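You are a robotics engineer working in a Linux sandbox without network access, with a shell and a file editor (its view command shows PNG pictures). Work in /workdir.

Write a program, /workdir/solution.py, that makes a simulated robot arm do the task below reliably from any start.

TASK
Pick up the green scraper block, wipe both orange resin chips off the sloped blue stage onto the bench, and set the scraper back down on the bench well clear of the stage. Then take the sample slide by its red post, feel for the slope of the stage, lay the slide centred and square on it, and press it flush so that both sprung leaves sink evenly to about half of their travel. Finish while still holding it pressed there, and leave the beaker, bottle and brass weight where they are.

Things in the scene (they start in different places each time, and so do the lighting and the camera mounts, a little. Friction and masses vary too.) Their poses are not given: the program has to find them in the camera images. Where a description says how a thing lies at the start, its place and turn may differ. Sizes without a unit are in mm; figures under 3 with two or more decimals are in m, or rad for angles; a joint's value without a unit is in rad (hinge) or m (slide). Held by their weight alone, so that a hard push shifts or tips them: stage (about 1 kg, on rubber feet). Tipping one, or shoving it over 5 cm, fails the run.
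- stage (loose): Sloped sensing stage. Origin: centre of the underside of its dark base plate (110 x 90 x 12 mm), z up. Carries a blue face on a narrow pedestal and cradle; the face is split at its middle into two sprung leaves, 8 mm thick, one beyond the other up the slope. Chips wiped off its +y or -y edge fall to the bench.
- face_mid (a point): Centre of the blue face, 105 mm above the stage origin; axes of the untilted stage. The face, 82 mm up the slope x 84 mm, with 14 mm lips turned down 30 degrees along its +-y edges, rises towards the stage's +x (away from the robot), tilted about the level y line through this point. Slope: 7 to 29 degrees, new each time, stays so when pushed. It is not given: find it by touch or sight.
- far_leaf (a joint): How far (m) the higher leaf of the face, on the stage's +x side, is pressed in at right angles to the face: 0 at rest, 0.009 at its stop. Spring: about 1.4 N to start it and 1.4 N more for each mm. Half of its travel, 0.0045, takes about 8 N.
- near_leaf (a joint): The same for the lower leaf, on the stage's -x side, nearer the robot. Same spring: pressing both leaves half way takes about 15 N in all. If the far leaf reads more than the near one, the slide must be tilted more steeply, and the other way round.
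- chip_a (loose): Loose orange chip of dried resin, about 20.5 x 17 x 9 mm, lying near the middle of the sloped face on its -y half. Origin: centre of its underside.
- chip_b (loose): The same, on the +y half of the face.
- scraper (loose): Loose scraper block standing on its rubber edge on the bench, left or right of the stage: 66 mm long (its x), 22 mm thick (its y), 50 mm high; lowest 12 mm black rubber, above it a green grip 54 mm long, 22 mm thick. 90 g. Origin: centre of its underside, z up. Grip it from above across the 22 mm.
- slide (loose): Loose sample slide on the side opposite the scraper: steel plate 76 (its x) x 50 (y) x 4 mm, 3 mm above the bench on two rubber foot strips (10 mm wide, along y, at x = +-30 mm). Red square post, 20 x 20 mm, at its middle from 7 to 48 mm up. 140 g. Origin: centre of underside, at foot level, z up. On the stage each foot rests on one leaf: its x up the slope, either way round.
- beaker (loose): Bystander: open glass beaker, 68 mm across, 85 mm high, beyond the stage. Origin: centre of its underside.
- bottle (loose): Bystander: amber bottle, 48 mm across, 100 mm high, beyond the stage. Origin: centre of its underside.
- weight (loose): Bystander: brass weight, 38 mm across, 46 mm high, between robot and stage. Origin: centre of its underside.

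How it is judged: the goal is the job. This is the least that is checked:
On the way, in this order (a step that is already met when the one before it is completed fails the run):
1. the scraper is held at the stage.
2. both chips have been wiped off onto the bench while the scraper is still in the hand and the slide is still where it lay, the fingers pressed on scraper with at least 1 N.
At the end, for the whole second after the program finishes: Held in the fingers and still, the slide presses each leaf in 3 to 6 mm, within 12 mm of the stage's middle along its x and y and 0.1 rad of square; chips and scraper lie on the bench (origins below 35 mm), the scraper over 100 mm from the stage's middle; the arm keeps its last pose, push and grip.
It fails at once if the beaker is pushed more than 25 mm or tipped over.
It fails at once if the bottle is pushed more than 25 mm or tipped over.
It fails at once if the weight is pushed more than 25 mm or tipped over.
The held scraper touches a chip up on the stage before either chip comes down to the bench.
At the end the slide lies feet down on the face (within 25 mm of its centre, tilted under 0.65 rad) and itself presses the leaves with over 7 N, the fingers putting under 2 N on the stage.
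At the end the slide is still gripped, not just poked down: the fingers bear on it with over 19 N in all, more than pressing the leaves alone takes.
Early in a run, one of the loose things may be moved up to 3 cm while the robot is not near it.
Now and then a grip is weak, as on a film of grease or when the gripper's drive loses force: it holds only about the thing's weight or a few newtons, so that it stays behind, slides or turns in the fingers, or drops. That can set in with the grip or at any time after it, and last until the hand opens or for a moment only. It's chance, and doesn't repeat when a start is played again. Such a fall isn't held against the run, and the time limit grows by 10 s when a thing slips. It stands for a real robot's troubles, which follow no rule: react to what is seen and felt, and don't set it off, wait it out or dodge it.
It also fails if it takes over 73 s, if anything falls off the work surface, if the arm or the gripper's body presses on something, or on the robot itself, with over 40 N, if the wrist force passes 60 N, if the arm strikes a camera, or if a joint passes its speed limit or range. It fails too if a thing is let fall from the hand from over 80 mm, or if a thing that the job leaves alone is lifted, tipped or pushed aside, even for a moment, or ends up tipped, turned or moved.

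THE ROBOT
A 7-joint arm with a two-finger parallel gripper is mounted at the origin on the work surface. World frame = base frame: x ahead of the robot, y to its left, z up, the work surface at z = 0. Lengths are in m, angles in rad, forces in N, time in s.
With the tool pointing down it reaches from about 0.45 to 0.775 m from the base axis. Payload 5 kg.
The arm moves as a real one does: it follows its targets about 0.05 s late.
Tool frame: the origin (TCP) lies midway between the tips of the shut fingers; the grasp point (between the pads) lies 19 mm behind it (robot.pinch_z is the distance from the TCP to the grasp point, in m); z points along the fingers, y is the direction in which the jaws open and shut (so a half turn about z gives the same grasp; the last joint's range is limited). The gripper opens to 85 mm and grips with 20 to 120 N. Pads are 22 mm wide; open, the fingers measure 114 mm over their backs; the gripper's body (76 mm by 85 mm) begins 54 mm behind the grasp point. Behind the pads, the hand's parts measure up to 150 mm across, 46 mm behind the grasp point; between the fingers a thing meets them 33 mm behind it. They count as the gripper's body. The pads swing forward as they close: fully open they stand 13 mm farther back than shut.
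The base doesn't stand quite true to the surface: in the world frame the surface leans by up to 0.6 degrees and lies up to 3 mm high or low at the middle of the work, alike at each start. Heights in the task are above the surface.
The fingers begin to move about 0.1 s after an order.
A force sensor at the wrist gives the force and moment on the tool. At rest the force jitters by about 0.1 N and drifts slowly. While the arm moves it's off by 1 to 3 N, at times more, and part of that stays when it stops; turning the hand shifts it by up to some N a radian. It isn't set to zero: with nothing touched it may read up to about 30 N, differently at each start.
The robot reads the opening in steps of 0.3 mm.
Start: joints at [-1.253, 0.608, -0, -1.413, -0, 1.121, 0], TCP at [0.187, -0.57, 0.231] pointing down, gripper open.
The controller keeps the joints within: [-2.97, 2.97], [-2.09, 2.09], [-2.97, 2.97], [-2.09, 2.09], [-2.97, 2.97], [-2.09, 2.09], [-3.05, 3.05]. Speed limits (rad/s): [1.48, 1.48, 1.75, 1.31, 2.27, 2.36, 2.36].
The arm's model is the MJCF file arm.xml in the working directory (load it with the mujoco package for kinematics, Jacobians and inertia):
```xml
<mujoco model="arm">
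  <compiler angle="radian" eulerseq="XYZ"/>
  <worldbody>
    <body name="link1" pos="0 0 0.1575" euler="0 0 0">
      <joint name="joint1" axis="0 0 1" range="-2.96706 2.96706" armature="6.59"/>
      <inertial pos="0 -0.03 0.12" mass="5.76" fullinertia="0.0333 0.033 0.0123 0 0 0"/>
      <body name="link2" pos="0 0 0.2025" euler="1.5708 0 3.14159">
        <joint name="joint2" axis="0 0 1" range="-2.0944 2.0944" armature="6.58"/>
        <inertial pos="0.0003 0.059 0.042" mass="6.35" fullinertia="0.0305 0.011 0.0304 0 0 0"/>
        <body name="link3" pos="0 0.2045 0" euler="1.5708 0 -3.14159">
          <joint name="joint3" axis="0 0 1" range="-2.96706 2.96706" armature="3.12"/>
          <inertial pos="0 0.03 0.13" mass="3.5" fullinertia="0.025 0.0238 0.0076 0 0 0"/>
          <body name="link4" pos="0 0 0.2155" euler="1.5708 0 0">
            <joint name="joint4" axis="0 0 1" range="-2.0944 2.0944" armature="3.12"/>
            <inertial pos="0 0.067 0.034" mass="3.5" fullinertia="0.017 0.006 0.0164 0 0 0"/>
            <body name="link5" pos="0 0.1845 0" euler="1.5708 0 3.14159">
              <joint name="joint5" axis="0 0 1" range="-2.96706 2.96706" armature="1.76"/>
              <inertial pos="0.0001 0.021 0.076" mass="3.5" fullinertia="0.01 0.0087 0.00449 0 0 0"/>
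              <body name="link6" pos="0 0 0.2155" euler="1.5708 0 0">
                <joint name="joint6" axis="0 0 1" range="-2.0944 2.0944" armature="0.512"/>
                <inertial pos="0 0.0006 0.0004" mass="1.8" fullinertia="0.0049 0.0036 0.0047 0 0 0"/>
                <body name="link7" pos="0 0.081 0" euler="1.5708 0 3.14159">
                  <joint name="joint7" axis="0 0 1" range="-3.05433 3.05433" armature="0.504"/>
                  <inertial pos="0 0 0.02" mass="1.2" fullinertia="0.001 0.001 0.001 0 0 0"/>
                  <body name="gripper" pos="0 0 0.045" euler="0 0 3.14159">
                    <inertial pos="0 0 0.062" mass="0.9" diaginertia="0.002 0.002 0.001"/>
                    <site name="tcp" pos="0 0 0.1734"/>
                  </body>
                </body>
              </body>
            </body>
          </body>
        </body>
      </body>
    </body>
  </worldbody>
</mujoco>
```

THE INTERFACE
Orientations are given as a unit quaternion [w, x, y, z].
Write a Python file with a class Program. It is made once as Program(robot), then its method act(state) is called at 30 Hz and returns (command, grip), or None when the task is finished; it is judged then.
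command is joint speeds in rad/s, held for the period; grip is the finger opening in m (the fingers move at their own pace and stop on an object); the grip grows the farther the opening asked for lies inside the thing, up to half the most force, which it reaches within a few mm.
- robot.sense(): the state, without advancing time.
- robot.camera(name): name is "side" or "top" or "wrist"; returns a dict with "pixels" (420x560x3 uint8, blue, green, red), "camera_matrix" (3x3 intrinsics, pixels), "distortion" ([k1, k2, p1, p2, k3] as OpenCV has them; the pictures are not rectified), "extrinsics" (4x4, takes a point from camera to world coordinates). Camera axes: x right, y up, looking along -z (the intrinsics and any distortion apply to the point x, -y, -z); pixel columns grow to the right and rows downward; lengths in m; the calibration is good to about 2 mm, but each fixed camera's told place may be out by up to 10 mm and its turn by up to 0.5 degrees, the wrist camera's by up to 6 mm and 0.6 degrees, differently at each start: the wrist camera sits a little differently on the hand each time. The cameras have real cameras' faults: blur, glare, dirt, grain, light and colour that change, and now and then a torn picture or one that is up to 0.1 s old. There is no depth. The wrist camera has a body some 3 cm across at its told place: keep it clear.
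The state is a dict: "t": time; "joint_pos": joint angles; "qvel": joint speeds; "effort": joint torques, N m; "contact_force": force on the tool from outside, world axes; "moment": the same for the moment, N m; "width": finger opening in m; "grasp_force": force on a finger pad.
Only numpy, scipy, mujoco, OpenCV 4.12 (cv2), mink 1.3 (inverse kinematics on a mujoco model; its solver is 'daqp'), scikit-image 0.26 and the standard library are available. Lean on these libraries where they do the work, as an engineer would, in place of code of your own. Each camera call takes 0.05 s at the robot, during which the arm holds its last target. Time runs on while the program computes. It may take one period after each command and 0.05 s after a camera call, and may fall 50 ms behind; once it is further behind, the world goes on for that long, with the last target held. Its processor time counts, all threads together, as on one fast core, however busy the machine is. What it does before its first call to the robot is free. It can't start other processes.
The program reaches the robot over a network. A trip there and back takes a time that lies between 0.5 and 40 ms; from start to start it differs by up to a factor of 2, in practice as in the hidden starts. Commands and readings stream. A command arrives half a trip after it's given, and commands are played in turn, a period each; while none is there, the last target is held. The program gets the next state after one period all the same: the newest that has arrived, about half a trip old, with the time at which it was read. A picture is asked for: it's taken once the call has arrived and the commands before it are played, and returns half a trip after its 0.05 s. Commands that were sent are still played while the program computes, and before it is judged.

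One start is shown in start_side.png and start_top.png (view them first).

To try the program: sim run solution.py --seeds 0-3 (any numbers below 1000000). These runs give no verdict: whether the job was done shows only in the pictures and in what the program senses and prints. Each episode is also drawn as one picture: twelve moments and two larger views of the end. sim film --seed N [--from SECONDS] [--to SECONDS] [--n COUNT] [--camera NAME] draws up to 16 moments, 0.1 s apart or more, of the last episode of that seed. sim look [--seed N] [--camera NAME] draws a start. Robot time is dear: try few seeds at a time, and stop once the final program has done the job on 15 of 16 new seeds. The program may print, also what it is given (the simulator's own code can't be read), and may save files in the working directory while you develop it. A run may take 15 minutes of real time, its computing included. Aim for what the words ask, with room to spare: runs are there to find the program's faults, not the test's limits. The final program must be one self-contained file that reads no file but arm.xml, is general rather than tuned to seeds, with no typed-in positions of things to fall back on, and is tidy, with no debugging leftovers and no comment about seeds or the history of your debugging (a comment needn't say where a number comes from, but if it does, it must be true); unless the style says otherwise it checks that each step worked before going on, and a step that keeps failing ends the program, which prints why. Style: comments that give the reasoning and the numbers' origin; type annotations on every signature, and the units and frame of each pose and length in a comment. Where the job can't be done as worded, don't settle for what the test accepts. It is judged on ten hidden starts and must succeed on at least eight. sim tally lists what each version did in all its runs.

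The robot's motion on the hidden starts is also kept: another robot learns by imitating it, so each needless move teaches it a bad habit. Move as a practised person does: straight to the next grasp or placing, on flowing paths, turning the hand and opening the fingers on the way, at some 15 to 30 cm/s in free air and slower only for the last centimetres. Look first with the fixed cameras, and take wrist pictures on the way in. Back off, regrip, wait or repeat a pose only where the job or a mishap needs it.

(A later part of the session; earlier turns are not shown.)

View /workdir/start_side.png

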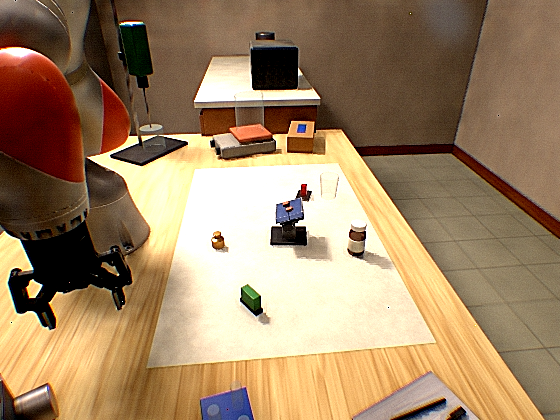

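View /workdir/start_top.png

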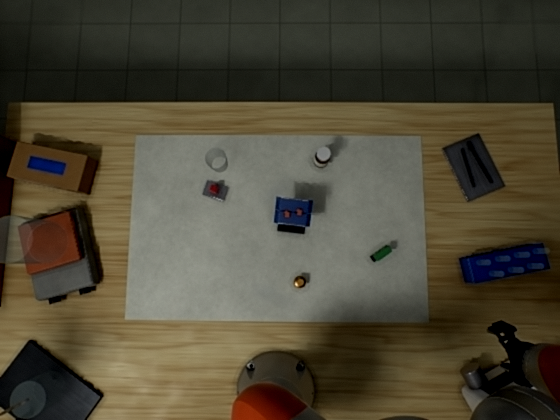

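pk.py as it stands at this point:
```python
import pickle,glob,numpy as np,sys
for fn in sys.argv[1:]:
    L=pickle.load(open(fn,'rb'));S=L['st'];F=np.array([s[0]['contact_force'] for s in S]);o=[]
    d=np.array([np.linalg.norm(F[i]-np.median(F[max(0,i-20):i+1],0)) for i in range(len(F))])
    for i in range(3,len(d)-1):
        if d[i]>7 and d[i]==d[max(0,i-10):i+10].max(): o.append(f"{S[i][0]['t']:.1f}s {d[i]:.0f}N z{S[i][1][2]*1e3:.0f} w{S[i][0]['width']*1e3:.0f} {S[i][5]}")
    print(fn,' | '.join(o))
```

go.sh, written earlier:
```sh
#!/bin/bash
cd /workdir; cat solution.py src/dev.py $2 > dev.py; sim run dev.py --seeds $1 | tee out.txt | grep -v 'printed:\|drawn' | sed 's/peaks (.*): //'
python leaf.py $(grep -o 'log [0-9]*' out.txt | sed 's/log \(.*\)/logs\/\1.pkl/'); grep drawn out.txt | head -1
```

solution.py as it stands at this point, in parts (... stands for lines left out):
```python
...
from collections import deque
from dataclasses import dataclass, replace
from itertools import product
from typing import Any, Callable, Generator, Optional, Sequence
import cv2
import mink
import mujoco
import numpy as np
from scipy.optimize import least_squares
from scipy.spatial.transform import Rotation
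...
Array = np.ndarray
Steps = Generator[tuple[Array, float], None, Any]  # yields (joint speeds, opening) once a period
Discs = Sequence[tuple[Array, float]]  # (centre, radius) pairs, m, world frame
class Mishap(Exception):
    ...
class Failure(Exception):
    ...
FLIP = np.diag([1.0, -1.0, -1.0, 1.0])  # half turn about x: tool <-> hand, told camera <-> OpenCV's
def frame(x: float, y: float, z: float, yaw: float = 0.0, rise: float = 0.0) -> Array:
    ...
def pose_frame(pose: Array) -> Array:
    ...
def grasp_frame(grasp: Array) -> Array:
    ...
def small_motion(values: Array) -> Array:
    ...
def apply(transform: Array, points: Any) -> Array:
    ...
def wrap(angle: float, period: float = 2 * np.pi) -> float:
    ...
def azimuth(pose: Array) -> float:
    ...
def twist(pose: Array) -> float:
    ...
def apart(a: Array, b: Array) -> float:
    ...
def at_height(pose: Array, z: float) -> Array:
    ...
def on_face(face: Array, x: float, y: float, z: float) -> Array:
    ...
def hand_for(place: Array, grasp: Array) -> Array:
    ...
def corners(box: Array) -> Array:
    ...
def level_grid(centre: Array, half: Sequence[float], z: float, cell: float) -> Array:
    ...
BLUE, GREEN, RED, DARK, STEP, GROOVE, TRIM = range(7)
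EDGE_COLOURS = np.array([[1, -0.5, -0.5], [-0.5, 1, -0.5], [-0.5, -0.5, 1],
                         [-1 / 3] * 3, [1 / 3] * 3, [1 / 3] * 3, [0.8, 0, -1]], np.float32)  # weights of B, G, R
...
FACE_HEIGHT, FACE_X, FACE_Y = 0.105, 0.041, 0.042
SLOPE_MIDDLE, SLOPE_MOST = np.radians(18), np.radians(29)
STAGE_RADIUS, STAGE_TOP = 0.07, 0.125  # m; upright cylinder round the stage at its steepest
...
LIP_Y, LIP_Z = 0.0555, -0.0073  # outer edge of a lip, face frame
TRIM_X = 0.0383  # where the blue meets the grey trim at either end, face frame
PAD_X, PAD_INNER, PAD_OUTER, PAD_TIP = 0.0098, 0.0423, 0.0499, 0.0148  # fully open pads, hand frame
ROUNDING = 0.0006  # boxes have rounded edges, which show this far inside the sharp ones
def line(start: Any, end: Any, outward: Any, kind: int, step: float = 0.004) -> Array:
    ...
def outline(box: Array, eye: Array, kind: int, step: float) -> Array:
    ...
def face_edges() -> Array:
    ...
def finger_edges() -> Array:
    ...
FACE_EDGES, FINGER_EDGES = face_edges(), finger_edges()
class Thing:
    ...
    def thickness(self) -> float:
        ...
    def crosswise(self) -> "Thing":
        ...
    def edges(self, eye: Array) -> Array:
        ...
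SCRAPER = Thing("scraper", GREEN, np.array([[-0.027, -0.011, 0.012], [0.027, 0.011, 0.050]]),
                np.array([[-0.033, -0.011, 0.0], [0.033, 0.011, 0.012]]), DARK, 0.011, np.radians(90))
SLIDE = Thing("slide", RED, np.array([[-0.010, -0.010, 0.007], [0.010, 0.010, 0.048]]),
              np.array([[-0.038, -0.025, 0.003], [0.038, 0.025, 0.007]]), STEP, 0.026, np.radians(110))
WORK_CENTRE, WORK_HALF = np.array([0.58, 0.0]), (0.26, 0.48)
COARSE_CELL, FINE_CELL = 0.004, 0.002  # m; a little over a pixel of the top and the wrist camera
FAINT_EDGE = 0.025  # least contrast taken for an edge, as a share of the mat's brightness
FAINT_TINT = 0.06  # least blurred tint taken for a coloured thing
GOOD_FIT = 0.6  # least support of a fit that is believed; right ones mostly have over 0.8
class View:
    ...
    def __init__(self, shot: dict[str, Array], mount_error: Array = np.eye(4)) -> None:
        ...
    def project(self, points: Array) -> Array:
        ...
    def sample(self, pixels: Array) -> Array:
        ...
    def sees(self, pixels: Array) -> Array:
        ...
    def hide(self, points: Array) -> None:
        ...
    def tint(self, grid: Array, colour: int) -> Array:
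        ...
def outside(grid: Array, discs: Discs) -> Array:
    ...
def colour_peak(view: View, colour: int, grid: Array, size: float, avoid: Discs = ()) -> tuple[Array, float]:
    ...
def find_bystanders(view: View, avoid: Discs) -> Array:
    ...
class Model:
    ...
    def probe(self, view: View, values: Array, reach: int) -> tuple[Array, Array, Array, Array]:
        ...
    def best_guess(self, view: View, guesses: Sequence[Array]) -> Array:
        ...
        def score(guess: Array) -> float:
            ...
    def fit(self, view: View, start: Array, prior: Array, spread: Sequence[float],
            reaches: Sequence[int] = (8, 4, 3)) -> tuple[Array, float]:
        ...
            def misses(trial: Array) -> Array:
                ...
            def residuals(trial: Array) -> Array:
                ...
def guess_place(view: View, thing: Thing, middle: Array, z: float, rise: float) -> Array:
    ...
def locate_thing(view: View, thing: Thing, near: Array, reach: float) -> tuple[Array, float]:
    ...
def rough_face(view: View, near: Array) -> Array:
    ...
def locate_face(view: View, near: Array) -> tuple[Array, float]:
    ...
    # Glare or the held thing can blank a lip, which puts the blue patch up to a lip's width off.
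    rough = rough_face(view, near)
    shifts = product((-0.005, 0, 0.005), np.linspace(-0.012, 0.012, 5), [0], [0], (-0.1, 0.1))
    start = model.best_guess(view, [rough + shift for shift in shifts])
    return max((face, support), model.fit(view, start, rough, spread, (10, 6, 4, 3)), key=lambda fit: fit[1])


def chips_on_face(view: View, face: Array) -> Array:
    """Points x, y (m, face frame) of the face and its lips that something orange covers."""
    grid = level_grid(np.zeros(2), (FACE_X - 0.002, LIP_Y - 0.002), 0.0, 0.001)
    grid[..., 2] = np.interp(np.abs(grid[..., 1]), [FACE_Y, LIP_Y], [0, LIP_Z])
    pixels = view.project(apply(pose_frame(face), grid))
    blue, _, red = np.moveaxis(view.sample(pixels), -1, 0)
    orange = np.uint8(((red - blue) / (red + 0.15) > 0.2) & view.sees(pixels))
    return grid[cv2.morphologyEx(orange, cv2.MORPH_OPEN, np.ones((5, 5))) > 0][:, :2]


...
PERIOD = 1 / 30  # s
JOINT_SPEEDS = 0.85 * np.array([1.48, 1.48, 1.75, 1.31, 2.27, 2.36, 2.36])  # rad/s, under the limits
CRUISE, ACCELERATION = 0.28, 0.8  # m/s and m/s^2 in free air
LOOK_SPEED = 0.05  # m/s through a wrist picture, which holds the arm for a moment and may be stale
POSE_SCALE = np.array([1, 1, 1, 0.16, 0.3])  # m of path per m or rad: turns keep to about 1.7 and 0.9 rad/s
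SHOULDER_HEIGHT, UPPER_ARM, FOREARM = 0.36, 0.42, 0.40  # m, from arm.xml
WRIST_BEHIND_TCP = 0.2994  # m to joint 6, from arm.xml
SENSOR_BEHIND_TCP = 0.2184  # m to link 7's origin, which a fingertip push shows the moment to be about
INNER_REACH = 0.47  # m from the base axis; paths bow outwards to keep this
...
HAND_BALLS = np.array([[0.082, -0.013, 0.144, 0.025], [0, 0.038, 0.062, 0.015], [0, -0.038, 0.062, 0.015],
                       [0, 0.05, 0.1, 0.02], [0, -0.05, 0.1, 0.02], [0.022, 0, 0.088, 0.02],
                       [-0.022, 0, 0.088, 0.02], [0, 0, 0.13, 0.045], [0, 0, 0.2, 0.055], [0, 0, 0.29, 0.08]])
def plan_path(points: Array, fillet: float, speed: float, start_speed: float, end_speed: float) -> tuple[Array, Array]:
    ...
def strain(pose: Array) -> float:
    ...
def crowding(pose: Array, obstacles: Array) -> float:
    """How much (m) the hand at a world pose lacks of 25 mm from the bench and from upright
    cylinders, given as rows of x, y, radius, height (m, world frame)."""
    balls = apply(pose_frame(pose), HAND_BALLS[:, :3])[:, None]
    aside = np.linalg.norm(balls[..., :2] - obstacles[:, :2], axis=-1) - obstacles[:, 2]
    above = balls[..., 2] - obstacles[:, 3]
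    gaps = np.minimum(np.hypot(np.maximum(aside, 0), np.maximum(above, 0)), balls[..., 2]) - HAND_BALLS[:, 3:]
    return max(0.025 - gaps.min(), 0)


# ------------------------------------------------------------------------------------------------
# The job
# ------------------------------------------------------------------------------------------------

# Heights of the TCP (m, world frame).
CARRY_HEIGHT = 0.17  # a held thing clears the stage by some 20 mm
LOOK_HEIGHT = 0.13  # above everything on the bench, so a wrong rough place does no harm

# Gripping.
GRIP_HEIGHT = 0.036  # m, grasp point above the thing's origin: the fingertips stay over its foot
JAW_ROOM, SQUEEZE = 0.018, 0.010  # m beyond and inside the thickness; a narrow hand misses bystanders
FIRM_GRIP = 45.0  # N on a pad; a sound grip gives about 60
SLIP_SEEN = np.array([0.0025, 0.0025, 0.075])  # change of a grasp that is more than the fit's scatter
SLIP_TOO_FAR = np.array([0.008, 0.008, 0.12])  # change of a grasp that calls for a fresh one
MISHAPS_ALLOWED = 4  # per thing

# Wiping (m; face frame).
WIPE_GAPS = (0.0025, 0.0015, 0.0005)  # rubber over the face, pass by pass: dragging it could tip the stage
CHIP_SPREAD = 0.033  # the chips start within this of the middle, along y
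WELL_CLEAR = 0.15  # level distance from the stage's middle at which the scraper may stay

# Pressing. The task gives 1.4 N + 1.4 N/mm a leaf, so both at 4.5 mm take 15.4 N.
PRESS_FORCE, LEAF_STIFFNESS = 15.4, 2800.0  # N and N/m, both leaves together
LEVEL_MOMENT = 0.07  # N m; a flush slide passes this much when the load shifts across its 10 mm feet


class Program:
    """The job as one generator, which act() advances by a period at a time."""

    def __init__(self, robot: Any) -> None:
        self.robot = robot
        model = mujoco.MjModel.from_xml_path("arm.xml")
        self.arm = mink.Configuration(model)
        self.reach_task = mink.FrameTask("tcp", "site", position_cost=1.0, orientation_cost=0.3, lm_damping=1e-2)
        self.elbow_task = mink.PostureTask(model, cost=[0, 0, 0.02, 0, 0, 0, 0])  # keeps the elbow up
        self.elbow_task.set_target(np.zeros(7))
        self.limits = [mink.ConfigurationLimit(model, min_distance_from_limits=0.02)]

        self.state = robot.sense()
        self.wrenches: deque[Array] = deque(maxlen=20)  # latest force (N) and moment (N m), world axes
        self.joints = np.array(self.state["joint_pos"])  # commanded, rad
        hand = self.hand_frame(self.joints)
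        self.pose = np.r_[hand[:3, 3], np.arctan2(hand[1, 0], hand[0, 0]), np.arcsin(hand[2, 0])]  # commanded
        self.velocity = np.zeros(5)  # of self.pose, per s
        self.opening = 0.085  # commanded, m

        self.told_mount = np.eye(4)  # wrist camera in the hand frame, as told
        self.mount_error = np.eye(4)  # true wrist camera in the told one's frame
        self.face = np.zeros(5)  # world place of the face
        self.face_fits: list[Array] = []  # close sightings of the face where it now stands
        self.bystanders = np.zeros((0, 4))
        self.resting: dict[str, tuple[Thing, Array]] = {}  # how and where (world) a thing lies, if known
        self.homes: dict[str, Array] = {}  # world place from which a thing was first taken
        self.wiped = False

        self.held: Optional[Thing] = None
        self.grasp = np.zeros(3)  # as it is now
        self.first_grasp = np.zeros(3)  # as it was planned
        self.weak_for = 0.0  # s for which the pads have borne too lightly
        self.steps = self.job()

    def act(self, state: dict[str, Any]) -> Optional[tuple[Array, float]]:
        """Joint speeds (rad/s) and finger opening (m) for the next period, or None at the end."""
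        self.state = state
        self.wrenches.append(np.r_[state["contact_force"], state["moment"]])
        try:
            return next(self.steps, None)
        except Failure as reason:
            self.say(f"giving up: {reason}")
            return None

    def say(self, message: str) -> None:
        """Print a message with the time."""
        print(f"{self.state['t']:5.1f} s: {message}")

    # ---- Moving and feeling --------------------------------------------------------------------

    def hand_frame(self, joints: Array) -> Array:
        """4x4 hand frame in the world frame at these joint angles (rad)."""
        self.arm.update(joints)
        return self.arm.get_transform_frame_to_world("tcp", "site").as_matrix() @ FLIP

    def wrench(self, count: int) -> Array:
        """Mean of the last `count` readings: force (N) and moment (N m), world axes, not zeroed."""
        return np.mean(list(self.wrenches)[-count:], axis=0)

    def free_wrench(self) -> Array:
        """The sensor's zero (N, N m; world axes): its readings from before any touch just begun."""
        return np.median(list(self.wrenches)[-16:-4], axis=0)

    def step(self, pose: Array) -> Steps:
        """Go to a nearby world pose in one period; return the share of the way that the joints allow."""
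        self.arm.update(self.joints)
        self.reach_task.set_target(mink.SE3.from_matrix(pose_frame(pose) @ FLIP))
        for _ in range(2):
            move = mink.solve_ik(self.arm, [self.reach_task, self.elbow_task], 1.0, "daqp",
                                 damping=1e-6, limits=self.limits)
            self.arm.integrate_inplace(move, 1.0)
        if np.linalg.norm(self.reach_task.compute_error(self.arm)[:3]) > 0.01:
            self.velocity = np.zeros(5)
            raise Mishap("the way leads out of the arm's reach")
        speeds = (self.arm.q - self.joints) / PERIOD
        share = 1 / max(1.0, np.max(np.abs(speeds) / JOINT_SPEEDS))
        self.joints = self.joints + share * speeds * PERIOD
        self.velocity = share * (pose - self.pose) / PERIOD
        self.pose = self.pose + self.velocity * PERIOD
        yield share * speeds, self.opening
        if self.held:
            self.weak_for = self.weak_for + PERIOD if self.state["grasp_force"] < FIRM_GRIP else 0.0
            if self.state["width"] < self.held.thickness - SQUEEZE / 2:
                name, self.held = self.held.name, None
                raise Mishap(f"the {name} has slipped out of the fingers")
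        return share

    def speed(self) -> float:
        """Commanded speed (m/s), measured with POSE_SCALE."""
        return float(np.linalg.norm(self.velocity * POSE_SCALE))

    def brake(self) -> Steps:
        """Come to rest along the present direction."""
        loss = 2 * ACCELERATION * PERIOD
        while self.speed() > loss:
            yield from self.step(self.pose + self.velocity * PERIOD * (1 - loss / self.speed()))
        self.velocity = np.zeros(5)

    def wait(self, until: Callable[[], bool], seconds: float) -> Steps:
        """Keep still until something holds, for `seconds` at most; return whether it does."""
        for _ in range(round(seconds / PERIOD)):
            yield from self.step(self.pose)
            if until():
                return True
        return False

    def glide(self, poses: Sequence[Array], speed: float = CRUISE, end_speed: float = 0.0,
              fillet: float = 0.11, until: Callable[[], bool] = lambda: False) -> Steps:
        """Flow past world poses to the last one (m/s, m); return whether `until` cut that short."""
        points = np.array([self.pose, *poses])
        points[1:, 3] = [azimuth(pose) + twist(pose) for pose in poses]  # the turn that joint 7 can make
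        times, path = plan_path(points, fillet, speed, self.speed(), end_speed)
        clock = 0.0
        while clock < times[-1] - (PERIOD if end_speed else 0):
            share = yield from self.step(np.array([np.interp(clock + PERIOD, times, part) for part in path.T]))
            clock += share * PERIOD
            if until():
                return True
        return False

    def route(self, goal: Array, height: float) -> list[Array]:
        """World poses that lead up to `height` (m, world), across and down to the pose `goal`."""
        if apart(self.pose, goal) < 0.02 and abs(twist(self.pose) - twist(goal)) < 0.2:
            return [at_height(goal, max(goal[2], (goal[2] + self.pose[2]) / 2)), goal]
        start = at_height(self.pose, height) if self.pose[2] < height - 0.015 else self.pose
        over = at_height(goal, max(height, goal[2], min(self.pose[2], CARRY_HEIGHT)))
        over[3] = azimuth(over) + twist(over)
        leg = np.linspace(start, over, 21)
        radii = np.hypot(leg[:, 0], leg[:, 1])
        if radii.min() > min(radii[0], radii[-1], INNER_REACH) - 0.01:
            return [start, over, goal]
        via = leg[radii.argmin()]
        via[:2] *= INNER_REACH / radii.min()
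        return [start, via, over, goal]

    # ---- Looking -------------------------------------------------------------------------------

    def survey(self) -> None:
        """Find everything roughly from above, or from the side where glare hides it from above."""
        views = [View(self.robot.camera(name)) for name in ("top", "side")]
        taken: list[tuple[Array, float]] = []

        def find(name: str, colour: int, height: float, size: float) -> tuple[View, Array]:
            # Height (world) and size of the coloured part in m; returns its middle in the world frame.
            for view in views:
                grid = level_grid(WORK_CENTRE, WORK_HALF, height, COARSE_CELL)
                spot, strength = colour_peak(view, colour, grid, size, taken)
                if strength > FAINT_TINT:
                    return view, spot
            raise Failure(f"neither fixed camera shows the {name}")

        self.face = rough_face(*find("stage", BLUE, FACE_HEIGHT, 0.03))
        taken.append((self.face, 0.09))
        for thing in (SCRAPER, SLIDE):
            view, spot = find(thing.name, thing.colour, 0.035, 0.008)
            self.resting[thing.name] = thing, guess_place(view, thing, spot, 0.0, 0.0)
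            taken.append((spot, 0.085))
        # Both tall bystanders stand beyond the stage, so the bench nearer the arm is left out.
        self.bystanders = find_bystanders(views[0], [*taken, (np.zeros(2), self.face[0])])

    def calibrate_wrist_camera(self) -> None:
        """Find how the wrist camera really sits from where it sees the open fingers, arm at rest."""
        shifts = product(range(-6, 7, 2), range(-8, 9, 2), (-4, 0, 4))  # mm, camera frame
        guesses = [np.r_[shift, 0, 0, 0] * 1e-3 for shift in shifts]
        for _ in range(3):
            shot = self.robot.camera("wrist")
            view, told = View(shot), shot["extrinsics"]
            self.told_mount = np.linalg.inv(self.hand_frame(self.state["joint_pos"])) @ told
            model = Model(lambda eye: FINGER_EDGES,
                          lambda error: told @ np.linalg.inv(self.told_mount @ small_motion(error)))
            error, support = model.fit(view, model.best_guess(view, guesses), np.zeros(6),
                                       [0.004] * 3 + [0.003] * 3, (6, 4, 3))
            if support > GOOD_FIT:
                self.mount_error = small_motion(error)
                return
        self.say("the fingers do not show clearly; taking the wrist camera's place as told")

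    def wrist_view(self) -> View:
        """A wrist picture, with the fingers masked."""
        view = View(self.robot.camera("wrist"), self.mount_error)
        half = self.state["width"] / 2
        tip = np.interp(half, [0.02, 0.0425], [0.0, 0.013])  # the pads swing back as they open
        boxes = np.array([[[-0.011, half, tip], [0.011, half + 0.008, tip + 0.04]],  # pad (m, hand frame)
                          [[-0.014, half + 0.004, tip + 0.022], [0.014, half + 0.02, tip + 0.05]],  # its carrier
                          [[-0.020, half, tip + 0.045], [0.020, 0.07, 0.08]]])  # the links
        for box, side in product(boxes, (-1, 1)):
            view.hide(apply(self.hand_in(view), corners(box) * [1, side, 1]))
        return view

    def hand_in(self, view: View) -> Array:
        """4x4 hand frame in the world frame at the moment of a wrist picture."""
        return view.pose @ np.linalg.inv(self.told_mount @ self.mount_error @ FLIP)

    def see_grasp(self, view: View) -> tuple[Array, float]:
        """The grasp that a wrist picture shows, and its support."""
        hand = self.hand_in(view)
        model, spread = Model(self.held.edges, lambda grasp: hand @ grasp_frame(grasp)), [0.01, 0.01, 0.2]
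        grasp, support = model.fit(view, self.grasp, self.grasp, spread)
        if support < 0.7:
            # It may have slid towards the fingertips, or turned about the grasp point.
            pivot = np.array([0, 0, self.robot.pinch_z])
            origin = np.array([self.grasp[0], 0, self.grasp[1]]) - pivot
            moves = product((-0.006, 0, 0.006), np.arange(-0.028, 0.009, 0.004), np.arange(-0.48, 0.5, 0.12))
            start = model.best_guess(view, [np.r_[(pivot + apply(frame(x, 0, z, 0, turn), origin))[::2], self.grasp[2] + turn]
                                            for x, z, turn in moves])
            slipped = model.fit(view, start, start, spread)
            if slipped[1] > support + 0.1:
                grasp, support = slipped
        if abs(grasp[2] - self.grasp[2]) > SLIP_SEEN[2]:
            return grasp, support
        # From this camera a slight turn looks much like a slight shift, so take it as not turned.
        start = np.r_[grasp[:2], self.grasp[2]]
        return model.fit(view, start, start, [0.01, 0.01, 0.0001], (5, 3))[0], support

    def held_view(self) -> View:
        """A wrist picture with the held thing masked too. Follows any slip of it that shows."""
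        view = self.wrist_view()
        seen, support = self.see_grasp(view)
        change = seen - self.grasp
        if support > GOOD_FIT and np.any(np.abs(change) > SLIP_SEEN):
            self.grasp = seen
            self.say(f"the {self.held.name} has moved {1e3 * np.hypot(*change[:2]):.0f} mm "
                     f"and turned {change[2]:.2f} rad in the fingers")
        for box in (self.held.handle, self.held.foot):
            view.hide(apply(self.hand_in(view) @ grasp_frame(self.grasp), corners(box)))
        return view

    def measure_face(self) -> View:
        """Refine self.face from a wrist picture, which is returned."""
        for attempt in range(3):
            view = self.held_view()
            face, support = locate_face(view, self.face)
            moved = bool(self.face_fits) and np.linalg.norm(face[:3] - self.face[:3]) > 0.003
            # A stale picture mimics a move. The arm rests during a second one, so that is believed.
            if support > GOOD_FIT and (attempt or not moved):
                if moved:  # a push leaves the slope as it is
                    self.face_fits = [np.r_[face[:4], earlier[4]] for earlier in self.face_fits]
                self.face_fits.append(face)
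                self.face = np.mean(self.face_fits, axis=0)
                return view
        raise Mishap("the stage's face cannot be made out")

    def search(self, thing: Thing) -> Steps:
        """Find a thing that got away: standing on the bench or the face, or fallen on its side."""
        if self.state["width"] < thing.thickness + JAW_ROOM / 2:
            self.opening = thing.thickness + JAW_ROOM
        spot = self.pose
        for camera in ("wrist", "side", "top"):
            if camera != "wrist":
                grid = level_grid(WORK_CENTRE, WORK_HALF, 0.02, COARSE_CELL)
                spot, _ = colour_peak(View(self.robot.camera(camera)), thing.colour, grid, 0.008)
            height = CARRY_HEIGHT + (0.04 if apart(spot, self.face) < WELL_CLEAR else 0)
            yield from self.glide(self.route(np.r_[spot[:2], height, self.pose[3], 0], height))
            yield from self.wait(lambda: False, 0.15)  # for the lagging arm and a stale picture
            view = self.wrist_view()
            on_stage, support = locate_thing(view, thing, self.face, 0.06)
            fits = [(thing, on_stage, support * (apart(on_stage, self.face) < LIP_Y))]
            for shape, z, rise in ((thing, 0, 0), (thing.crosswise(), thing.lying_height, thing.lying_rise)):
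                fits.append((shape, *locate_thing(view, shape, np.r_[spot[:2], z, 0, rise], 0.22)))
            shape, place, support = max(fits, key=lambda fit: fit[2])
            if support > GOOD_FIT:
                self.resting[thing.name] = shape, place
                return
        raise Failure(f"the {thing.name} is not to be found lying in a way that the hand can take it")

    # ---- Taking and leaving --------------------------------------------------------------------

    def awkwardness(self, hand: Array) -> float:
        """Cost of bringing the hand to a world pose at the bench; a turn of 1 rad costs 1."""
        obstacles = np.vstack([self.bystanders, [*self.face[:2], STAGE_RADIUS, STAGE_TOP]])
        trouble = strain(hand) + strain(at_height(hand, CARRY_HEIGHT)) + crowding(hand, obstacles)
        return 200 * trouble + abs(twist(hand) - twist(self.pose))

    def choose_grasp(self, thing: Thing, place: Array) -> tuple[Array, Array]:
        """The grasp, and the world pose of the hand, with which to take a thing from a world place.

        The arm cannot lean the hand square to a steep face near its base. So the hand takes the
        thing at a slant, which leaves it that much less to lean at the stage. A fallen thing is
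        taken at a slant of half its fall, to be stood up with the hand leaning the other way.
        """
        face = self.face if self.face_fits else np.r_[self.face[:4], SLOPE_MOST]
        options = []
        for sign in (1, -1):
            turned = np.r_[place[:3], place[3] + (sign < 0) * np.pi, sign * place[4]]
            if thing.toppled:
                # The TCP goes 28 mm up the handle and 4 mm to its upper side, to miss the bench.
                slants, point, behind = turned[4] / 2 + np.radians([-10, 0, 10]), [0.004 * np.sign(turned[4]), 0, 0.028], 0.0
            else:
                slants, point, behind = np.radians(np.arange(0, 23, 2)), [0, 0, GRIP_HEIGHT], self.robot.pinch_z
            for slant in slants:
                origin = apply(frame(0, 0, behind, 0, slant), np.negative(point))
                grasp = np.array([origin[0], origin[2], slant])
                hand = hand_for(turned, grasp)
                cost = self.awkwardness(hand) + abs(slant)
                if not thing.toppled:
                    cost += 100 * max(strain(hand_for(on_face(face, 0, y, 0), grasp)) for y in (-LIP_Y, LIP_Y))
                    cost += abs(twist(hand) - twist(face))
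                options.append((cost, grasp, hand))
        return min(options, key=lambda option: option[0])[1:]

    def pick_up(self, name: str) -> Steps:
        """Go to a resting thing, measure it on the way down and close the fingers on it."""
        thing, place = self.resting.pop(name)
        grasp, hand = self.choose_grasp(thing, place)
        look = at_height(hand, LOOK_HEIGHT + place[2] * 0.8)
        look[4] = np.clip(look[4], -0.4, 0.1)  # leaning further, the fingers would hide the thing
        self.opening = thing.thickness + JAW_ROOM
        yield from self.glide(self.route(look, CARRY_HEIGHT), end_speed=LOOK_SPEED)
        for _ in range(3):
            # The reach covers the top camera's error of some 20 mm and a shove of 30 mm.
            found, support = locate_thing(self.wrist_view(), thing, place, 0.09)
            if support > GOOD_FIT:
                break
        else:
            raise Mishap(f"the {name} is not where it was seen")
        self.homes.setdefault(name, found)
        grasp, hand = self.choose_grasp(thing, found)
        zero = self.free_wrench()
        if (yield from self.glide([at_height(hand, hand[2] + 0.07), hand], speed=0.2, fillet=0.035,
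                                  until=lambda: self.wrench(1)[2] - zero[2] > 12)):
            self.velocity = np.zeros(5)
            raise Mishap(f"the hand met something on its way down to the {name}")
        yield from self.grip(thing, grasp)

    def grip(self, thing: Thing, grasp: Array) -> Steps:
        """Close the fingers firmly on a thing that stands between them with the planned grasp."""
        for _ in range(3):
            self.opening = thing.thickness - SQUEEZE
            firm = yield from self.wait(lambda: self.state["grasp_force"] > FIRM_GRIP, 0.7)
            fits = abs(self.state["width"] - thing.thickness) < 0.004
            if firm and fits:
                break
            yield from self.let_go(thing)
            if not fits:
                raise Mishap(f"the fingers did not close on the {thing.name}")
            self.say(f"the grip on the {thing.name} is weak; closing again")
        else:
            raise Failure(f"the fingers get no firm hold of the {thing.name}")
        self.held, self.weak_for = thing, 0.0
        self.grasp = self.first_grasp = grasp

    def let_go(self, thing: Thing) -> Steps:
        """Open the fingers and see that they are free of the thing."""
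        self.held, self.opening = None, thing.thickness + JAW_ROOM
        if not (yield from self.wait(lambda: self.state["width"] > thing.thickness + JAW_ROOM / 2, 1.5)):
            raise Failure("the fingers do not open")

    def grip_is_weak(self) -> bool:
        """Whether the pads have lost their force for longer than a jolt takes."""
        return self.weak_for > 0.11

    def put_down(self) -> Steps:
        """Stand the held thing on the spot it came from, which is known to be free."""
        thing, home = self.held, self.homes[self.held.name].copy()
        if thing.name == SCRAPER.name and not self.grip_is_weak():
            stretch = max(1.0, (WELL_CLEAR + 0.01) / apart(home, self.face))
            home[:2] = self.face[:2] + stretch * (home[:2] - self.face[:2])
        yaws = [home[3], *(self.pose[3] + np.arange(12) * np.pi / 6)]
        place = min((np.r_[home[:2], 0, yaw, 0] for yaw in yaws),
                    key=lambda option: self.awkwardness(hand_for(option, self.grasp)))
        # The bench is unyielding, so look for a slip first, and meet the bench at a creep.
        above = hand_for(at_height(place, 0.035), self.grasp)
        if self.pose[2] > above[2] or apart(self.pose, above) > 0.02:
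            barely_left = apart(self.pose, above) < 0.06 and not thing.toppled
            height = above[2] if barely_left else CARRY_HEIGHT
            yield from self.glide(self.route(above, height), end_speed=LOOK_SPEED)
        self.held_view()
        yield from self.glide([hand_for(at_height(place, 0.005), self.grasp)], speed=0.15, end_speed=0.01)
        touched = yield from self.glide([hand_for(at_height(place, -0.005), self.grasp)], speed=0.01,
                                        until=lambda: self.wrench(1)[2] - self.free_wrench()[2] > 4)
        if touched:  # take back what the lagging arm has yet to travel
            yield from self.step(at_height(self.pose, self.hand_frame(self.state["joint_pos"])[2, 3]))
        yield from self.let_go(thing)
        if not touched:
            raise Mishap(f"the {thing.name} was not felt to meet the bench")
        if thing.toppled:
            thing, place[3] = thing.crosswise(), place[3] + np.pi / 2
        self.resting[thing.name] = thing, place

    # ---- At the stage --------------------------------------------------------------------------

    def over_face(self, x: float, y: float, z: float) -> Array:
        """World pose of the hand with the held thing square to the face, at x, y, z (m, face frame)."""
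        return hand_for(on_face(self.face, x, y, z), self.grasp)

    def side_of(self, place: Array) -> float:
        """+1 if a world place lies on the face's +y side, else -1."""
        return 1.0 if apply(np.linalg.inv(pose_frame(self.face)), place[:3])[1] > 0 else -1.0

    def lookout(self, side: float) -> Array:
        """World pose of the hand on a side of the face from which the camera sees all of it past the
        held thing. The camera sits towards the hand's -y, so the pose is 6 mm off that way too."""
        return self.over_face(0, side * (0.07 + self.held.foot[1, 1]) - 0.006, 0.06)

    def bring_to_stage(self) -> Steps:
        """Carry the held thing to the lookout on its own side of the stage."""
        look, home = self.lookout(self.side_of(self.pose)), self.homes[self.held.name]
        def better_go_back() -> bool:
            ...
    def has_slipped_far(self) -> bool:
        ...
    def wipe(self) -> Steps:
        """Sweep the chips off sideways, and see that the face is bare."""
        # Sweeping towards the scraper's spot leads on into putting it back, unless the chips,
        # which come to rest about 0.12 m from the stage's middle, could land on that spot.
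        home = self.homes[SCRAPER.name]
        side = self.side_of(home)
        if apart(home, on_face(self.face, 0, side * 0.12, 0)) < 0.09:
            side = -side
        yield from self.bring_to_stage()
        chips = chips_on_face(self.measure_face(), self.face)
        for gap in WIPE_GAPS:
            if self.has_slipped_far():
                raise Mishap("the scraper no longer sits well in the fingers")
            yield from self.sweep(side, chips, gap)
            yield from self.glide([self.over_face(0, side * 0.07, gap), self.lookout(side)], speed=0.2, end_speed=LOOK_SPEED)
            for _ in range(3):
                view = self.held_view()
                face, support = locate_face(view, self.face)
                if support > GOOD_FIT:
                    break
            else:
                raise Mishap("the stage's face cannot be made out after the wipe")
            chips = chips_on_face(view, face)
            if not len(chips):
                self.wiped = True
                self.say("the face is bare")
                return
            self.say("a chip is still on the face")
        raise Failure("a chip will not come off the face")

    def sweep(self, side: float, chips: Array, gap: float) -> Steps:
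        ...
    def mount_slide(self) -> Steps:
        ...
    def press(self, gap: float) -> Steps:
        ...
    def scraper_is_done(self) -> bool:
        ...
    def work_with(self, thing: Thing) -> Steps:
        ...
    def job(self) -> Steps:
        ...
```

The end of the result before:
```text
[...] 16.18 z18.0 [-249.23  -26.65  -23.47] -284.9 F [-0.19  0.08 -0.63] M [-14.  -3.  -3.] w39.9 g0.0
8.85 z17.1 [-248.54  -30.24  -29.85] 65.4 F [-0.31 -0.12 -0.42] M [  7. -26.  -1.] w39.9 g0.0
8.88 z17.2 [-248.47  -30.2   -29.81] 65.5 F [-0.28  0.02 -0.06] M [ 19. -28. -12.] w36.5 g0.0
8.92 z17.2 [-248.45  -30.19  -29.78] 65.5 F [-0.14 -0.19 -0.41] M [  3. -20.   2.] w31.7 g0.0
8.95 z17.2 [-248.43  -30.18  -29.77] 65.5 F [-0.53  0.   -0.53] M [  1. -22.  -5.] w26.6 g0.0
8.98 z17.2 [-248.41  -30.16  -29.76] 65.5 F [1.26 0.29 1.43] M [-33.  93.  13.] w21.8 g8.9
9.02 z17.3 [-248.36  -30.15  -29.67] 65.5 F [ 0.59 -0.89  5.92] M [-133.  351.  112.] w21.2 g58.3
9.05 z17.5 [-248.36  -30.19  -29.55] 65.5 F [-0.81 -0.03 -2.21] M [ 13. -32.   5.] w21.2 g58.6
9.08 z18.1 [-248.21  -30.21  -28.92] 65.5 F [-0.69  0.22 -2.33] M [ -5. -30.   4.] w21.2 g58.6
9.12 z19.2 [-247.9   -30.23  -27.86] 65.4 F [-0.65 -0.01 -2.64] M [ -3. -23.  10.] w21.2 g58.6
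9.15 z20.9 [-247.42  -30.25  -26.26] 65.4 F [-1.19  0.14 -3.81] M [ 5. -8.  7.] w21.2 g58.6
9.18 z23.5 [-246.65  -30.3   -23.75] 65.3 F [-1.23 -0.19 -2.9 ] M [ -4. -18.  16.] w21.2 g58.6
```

```bash
cd /workdir; python - <<'E'
s=open('solution.py').read()
def rep(a,b):
    global s
    assert s.count(a)==1,a
    s=s.replace(a,b)
a=s.index("def chips_on_face");b=s.index("# ----",a)
s=s[:a]+'''def orange(view: View, grid: Array) -> Array:
    """Which points of a 1 mm grid (m, world frame) lie in an orange patch at least 5 mm across."""
    pixels = view.project(grid)
    blue, _, red = np.moveaxis(view.sample(pixels), -1, 0)
    mask = np.uint8(((red - blue) / (red + 0.15) > 0.2) & view.sees(pixels))
    return cv2.morphologyEx(mask, cv2.MORPH_OPEN, np.ones((5, 5))) > 0


def chips_on_face(view: View, face: Array) -> Array:
    """Points x, y (m, face frame) of the face and its lips that a chip covers."""
    grid = level_grid(np.zeros(2), (FACE_X - 0.002, LIP_Y - 0.002), 0.0, 0.001)
    grid[..., 2] = np.interp(np.abs(grid[..., 1]), [FACE_Y, LIP_Y], [0, LIP_Z])
    return grid[orange(view, apply(pose_frame(face), grid))][:, :2]


def litter_about(view: View, centre: Array) -> Array:
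    """Points x, y (m, world frame) within 0.1 m of `centre` that a chip or the brass weight covers."""
    grid = level_grid(centre, (0.1, 0.1), 0.005, 0.001)
    return grid[orange(view, grid)][::7, :2]


'''+s[b:]
a=s.index("    def put_down");b=s.index("    # ---- At the stage")
s=s[:a]+'''    def put_down(self) -> Steps:
        """Stand the held thing on its home spot, with as little turning of the hand as is safe."""
        thing, home = self.held, self.homes[self.held.name]
        yaws = [home[3], *(self.pose[3] + np.arange(12) * np.pi / 6)]
        place = min((np.r_[home[:2], 0, yaw, 0] for yaw in yaws),
                    key=lambda option: self.awkwardness(hand_for(option, self.grasp)))
        above = hand_for(at_height(place, 0.035), self.grasp)
        barely_left = apart(self.pose, above) < 0.06 and not thing.toppled
        if self.pose[2] > above[2] or not barely_left:
            yield from self.glide(self.route(above, above[2] if barely_left else CARRY_HEIGHT), end_speed=LOOK_SPEED)
        # Against the bench the force rises by some 150 N a mm, too fast for the lagging arm to stop
        # on. So see how the thing now sits in the fingers, and let go of it just above the bench.
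        seen, support = self.see_grasp(self.wrist_view())
        if support > GOOD_FIT:
            self.grasp = seen
        gap = 0.002 if support > GOOD_FIT and not (thing.toppled or self.has_slipped_far()) else 0.005
        yield from self.glide([hand_for(at_height(place, gap + 0.002), self.grasp)], speed=0.15, end_speed=0.01)
        if (yield from self.glide([hand_for(at_height(place, gap), self.grasp)], speed=0.01,
                                  until=lambda: self.wrench(1)[2] - self.free_wrench()[2] > 6)):
            yield from self.step(at_height(self.pose, self.pose[2] + 0.001))
        yield from self.let_go(thing)
        # Much of it is blurred or in the hand's shadow from here, so less support will do.
        if Model(thing.edges).fit(self.wrist_view(), place, place, [0.003, 0.003, 0.001, 0.05, 0.02])[1] < 0.4:
            raise Mishap(f"the {thing.name} is not seen standing where it was put")
        if thing.toppled:
            thing, place[3] = thing.crosswise(), place[3] + np.pi / 2
        self.resting[thing.name] = thing, place

    def clear_spot(self, home: Array, litter: Array) -> Array:
        """The world place nearest `home` that is well clear of the stage, the bystanders and the
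        points `litter` (m, world frame)."""
        def cost(spot: Array) -> float:
            lacks = [WELL_CLEAR + 0.01 - apart(spot, self.face),
                     0.045 - np.linalg.norm(litter - spot[:2], axis=1).min(initial=1.0),  # the scraper reaches 35 mm
                     0.08 - np.linalg.norm(self.bystanders[:, :2] - spot[:2], axis=1).min(),
                     strain(np.r_[spot[:2], 0.02, azimuth(spot), 0])]
            return apart(spot, home) + 5 * np.maximum(lacks, 0).sum()

        return min((home + [x, y, 0, 0, 0] for x, y in product(np.linspace(-0.045, 0.045, 7), repeat=2)), key=cost)

'''+s[b:]
rep('''                self.say("the face is bare")
''','''                self.homes[SCRAPER.name] = self.clear_spot(home, litter_about(view, home))
                self.say("the face is bare")
''')
rep("# world place from which a thing was first taken","# free world place for a thing: where it first stood")
open('solution.py','w').write(s)
E
cat > src/inj_topple.py <<'E'
class Program(Program):
    done=()
    def pick_up(s,name):
        if name in s.done: return (yield from super().pick_up(name))
        s.done+=(name,)
        thing,place=s.resting.pop(name)
        yield from s.glide(s.route(np.r_[place[:2],.13,azimuth(place),0],.17));yield from s.wait(lambda:0,.2)
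        f,_=locate_thing(s.wrist_view(),thing,place,.09);s.homes[name]=f;x=thing.crosswise();opts=[]
        for k in(1,-1):
          for sg in (1,-1):
            sl=sg*.6;o=apply(frame(0,0,.0187,0,sl),[0,0,-.04]);g=np.array([o[0],o[2],sl]);p=f+[0,0,0,k*np.pi/2,0]
            for yaw in np.arange(8)*np.pi/4:
              q=np.r_[f[:2],thing.lying_height+.012,yaw,sg*(1.35 if name=='scraper' else 1.6)]
              opts.append((s.awkwardness(hand_for(p,g))+s.awkwardness(hand_for(q,g))+np.random.default_rng(int(f[0]*1e5)+len(opts)).random()*2,p,q,g))
        _,p,q,g=min(opts,key=lambda o:o[0]);s.opening=x.thickness+.018
        h=hand_for(p,g);yield from s.glide([at_height(h,.12),h]);yield from s.grip(x,g)
        yield from s.glide(s.route(hand_for(q,g),.15));yield from s.let_go(x);yield from s.wait(lambda:0,.4)
        raise Mishap('INJECTED topple')
E
cat > src/inj_drop.py <<'E'
class Program(Program):
    done=();t0=None
    def act(s,st):
        r=super().act(st)
        if r is None: return r
        if s.held and s.held.name not in s.done and s.pose[2]>.06:
            k=int(abs(s.face[0])*1e2)%2
            far=apart(s.pose,s.face)
            if s.held.name=='scraper': go= (s.wiped and far>.09) if k else apart(s.pose,s.homes['scraper'])>.04
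            else: go= far<.01 and s.pose[2]<.15 if k else apart(s.pose,s.homes['slide'])>.1
            if go: s.done+=(s.held.name,);s.t0=st['t'];s.say('INJECTED drop')
        if s.t0 and st['t']-s.t0<.17: return r[0],.035
        return r
E
rm logs/*; ./go.sh 17-18 src/inj_topple.py; python pk.py logs/*.pkl;  ./go.sh 19-22 src/inj_drop.py; python pk.py logs/*.pkl
```

```text
seed 17: ran (23.22 s, 0.2 s of it while the program computed)
  {'wrist_N': 13.43, 'joint_speed': 0.85}
    log 4450
      7.6 s: INJECTED topple
     11.2 s: standing the fallen scraper up
     17.4 s: the scraper is not where it was seen
     21.8 s: giving up: the scraper is not to be found lying in a way that the hand can take it
seed 18: ran (26.77 s)
  {'wrist_N': 14.24, 'joint_speed': 0.85}
    log 4451
     10.1 s: INJECTED topple
     13.6 s: standing the fallen scraper up
     19.8 s: the scraper is not where it was seen
     24.1 s: the way leads out of the arm's reach
     25.4 s: the way leads out of the arm's reach
     25.4 s: giving up: too many mishaps with the scraper
2 run
seed 17 drawn, picture: /workdir/pics/film_43_17.png
logs/4450.pkl 4.3s 14N z26 w53 scraper | 11.2s 12N z17 w52 scraper
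logs/4451.pkl 6.7s 14N z26 w53 scraper | 13.6s 13N z17 w52 scraper
seed 19: ran (22.45 s)
  {'wrist_N': 14.61, 'joint_speed': 0.82}
    log 7604
      4.2 s: INJECTED drop
      4.5 s: the grip on the scraper has gone weak
      4.7 s: the scraper has slipped out of the fingers
     11.0 s: the face is bare
     19.6 s: INJECTED drop
     21.1 s: the slide is pressed with 15.2 N and 0.06 N m at a slope of 15.0 degrees
seed 20: ran (32.97 s, 0.1 s of it while the program computed)
  {'wrist_N': 14.45, 'joint_speed': 0.85}
    log 7609
      3.9 s: INJECTED drop
      4.1 s: the grip on the scraper has gone weak
      4.3 s: the scraper has slipped out of the fingers
     11.0 s: the face is bare
     19.2 s: INJECTED drop
     19.7 s: the slide has slipped out of the fingers
     26.0 s: the slide does not hold in the fingers; gripping it afresh on the face
     28.8 s: the slide does not hold in the fingers; gripping it afresh on the face
     31.6 s: the slide is pressed with 15.2 N and 0.01 N m at a slope of 16.3 degrees
seed 21: stopped at 12.50 s: the arm or the gripper's body pressed on something with over 40 N (gripper body on beaker_c1) (12.5 s)
  {'wrist_N': 47.97, 'joint_speed': 0.66}
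    log 7606
      6.4 s: INJECTED drop
      6.8 s: the scraper has slipped out of the fingers
      8.8 s: the scraper is not where it was seen
seed 22: ran (19.06 s, 0.11 s of it while the program computed)
  {'wrist_N': 6.53, 'joint_speed': 0.85}
    log 7608
      6.0 s: INJECTED drop
      6.2 s: the grip on the scraper has gone weak
      6.4 s: the scraper has slipped out of the fingers
     10.1 s: standing the fallen scraper up
     15.4 s: the scraper is not where it was seen
     17.7 s: the way leads out of the arm's reach
     17.7 s: giving up: too many mishaps with the scraper
4 run
logs/7604.pkl far,near mm [4.69 4.54]
logs/7609.pkl far,near mm [4.78 4.96]
seed 19 drawn, picture: /workdir/pics/film_47_19.png
logs/4450.pkl 4.3s 14N z26 w53 scraper | 11.2s 12N z17 w52 scraper
logs/4451.pkl 6.7s 14N z26 w53 scraper | 13.6s 13N z17 w52 scraper
logs/7604.pkl 17.2s 11N z17 w20 None | 20.3s 10N z124 w19 slide
logs/7608.pkl 
logs/7609.pkl 3.2s 8N z18 w22 None | 18.2s 12N z17 w20 None | 28.1s 11N z118 w19 slide | 28.9s 13N z116 w23 None | 30.9s 11N z118 w19 slide
Traceback (most recent call last):
  File "/workdir/leaf.py", line 25, in <module>
    if E: print(fn,'far,near mm',leaves(E[-1][4],[n for n in L['notes'] if n[1]=='press'][-1][2]))
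                                                 ~~~~~~~~~~~~~~~~~~~~~~~~~~~~~~~~~~~~~~~~^^^^
IndexError: list index out of range
Traceback (most recent call last):
  File "/workdir/leaf.py", line 23, in <module>
    L=pickle.load(open(fn,'rb'))
                  ~~~~^^^^^^^^^
FileNotFoundError: [Errno 2] No such file or directory: 'logs/7606.pkl'
```

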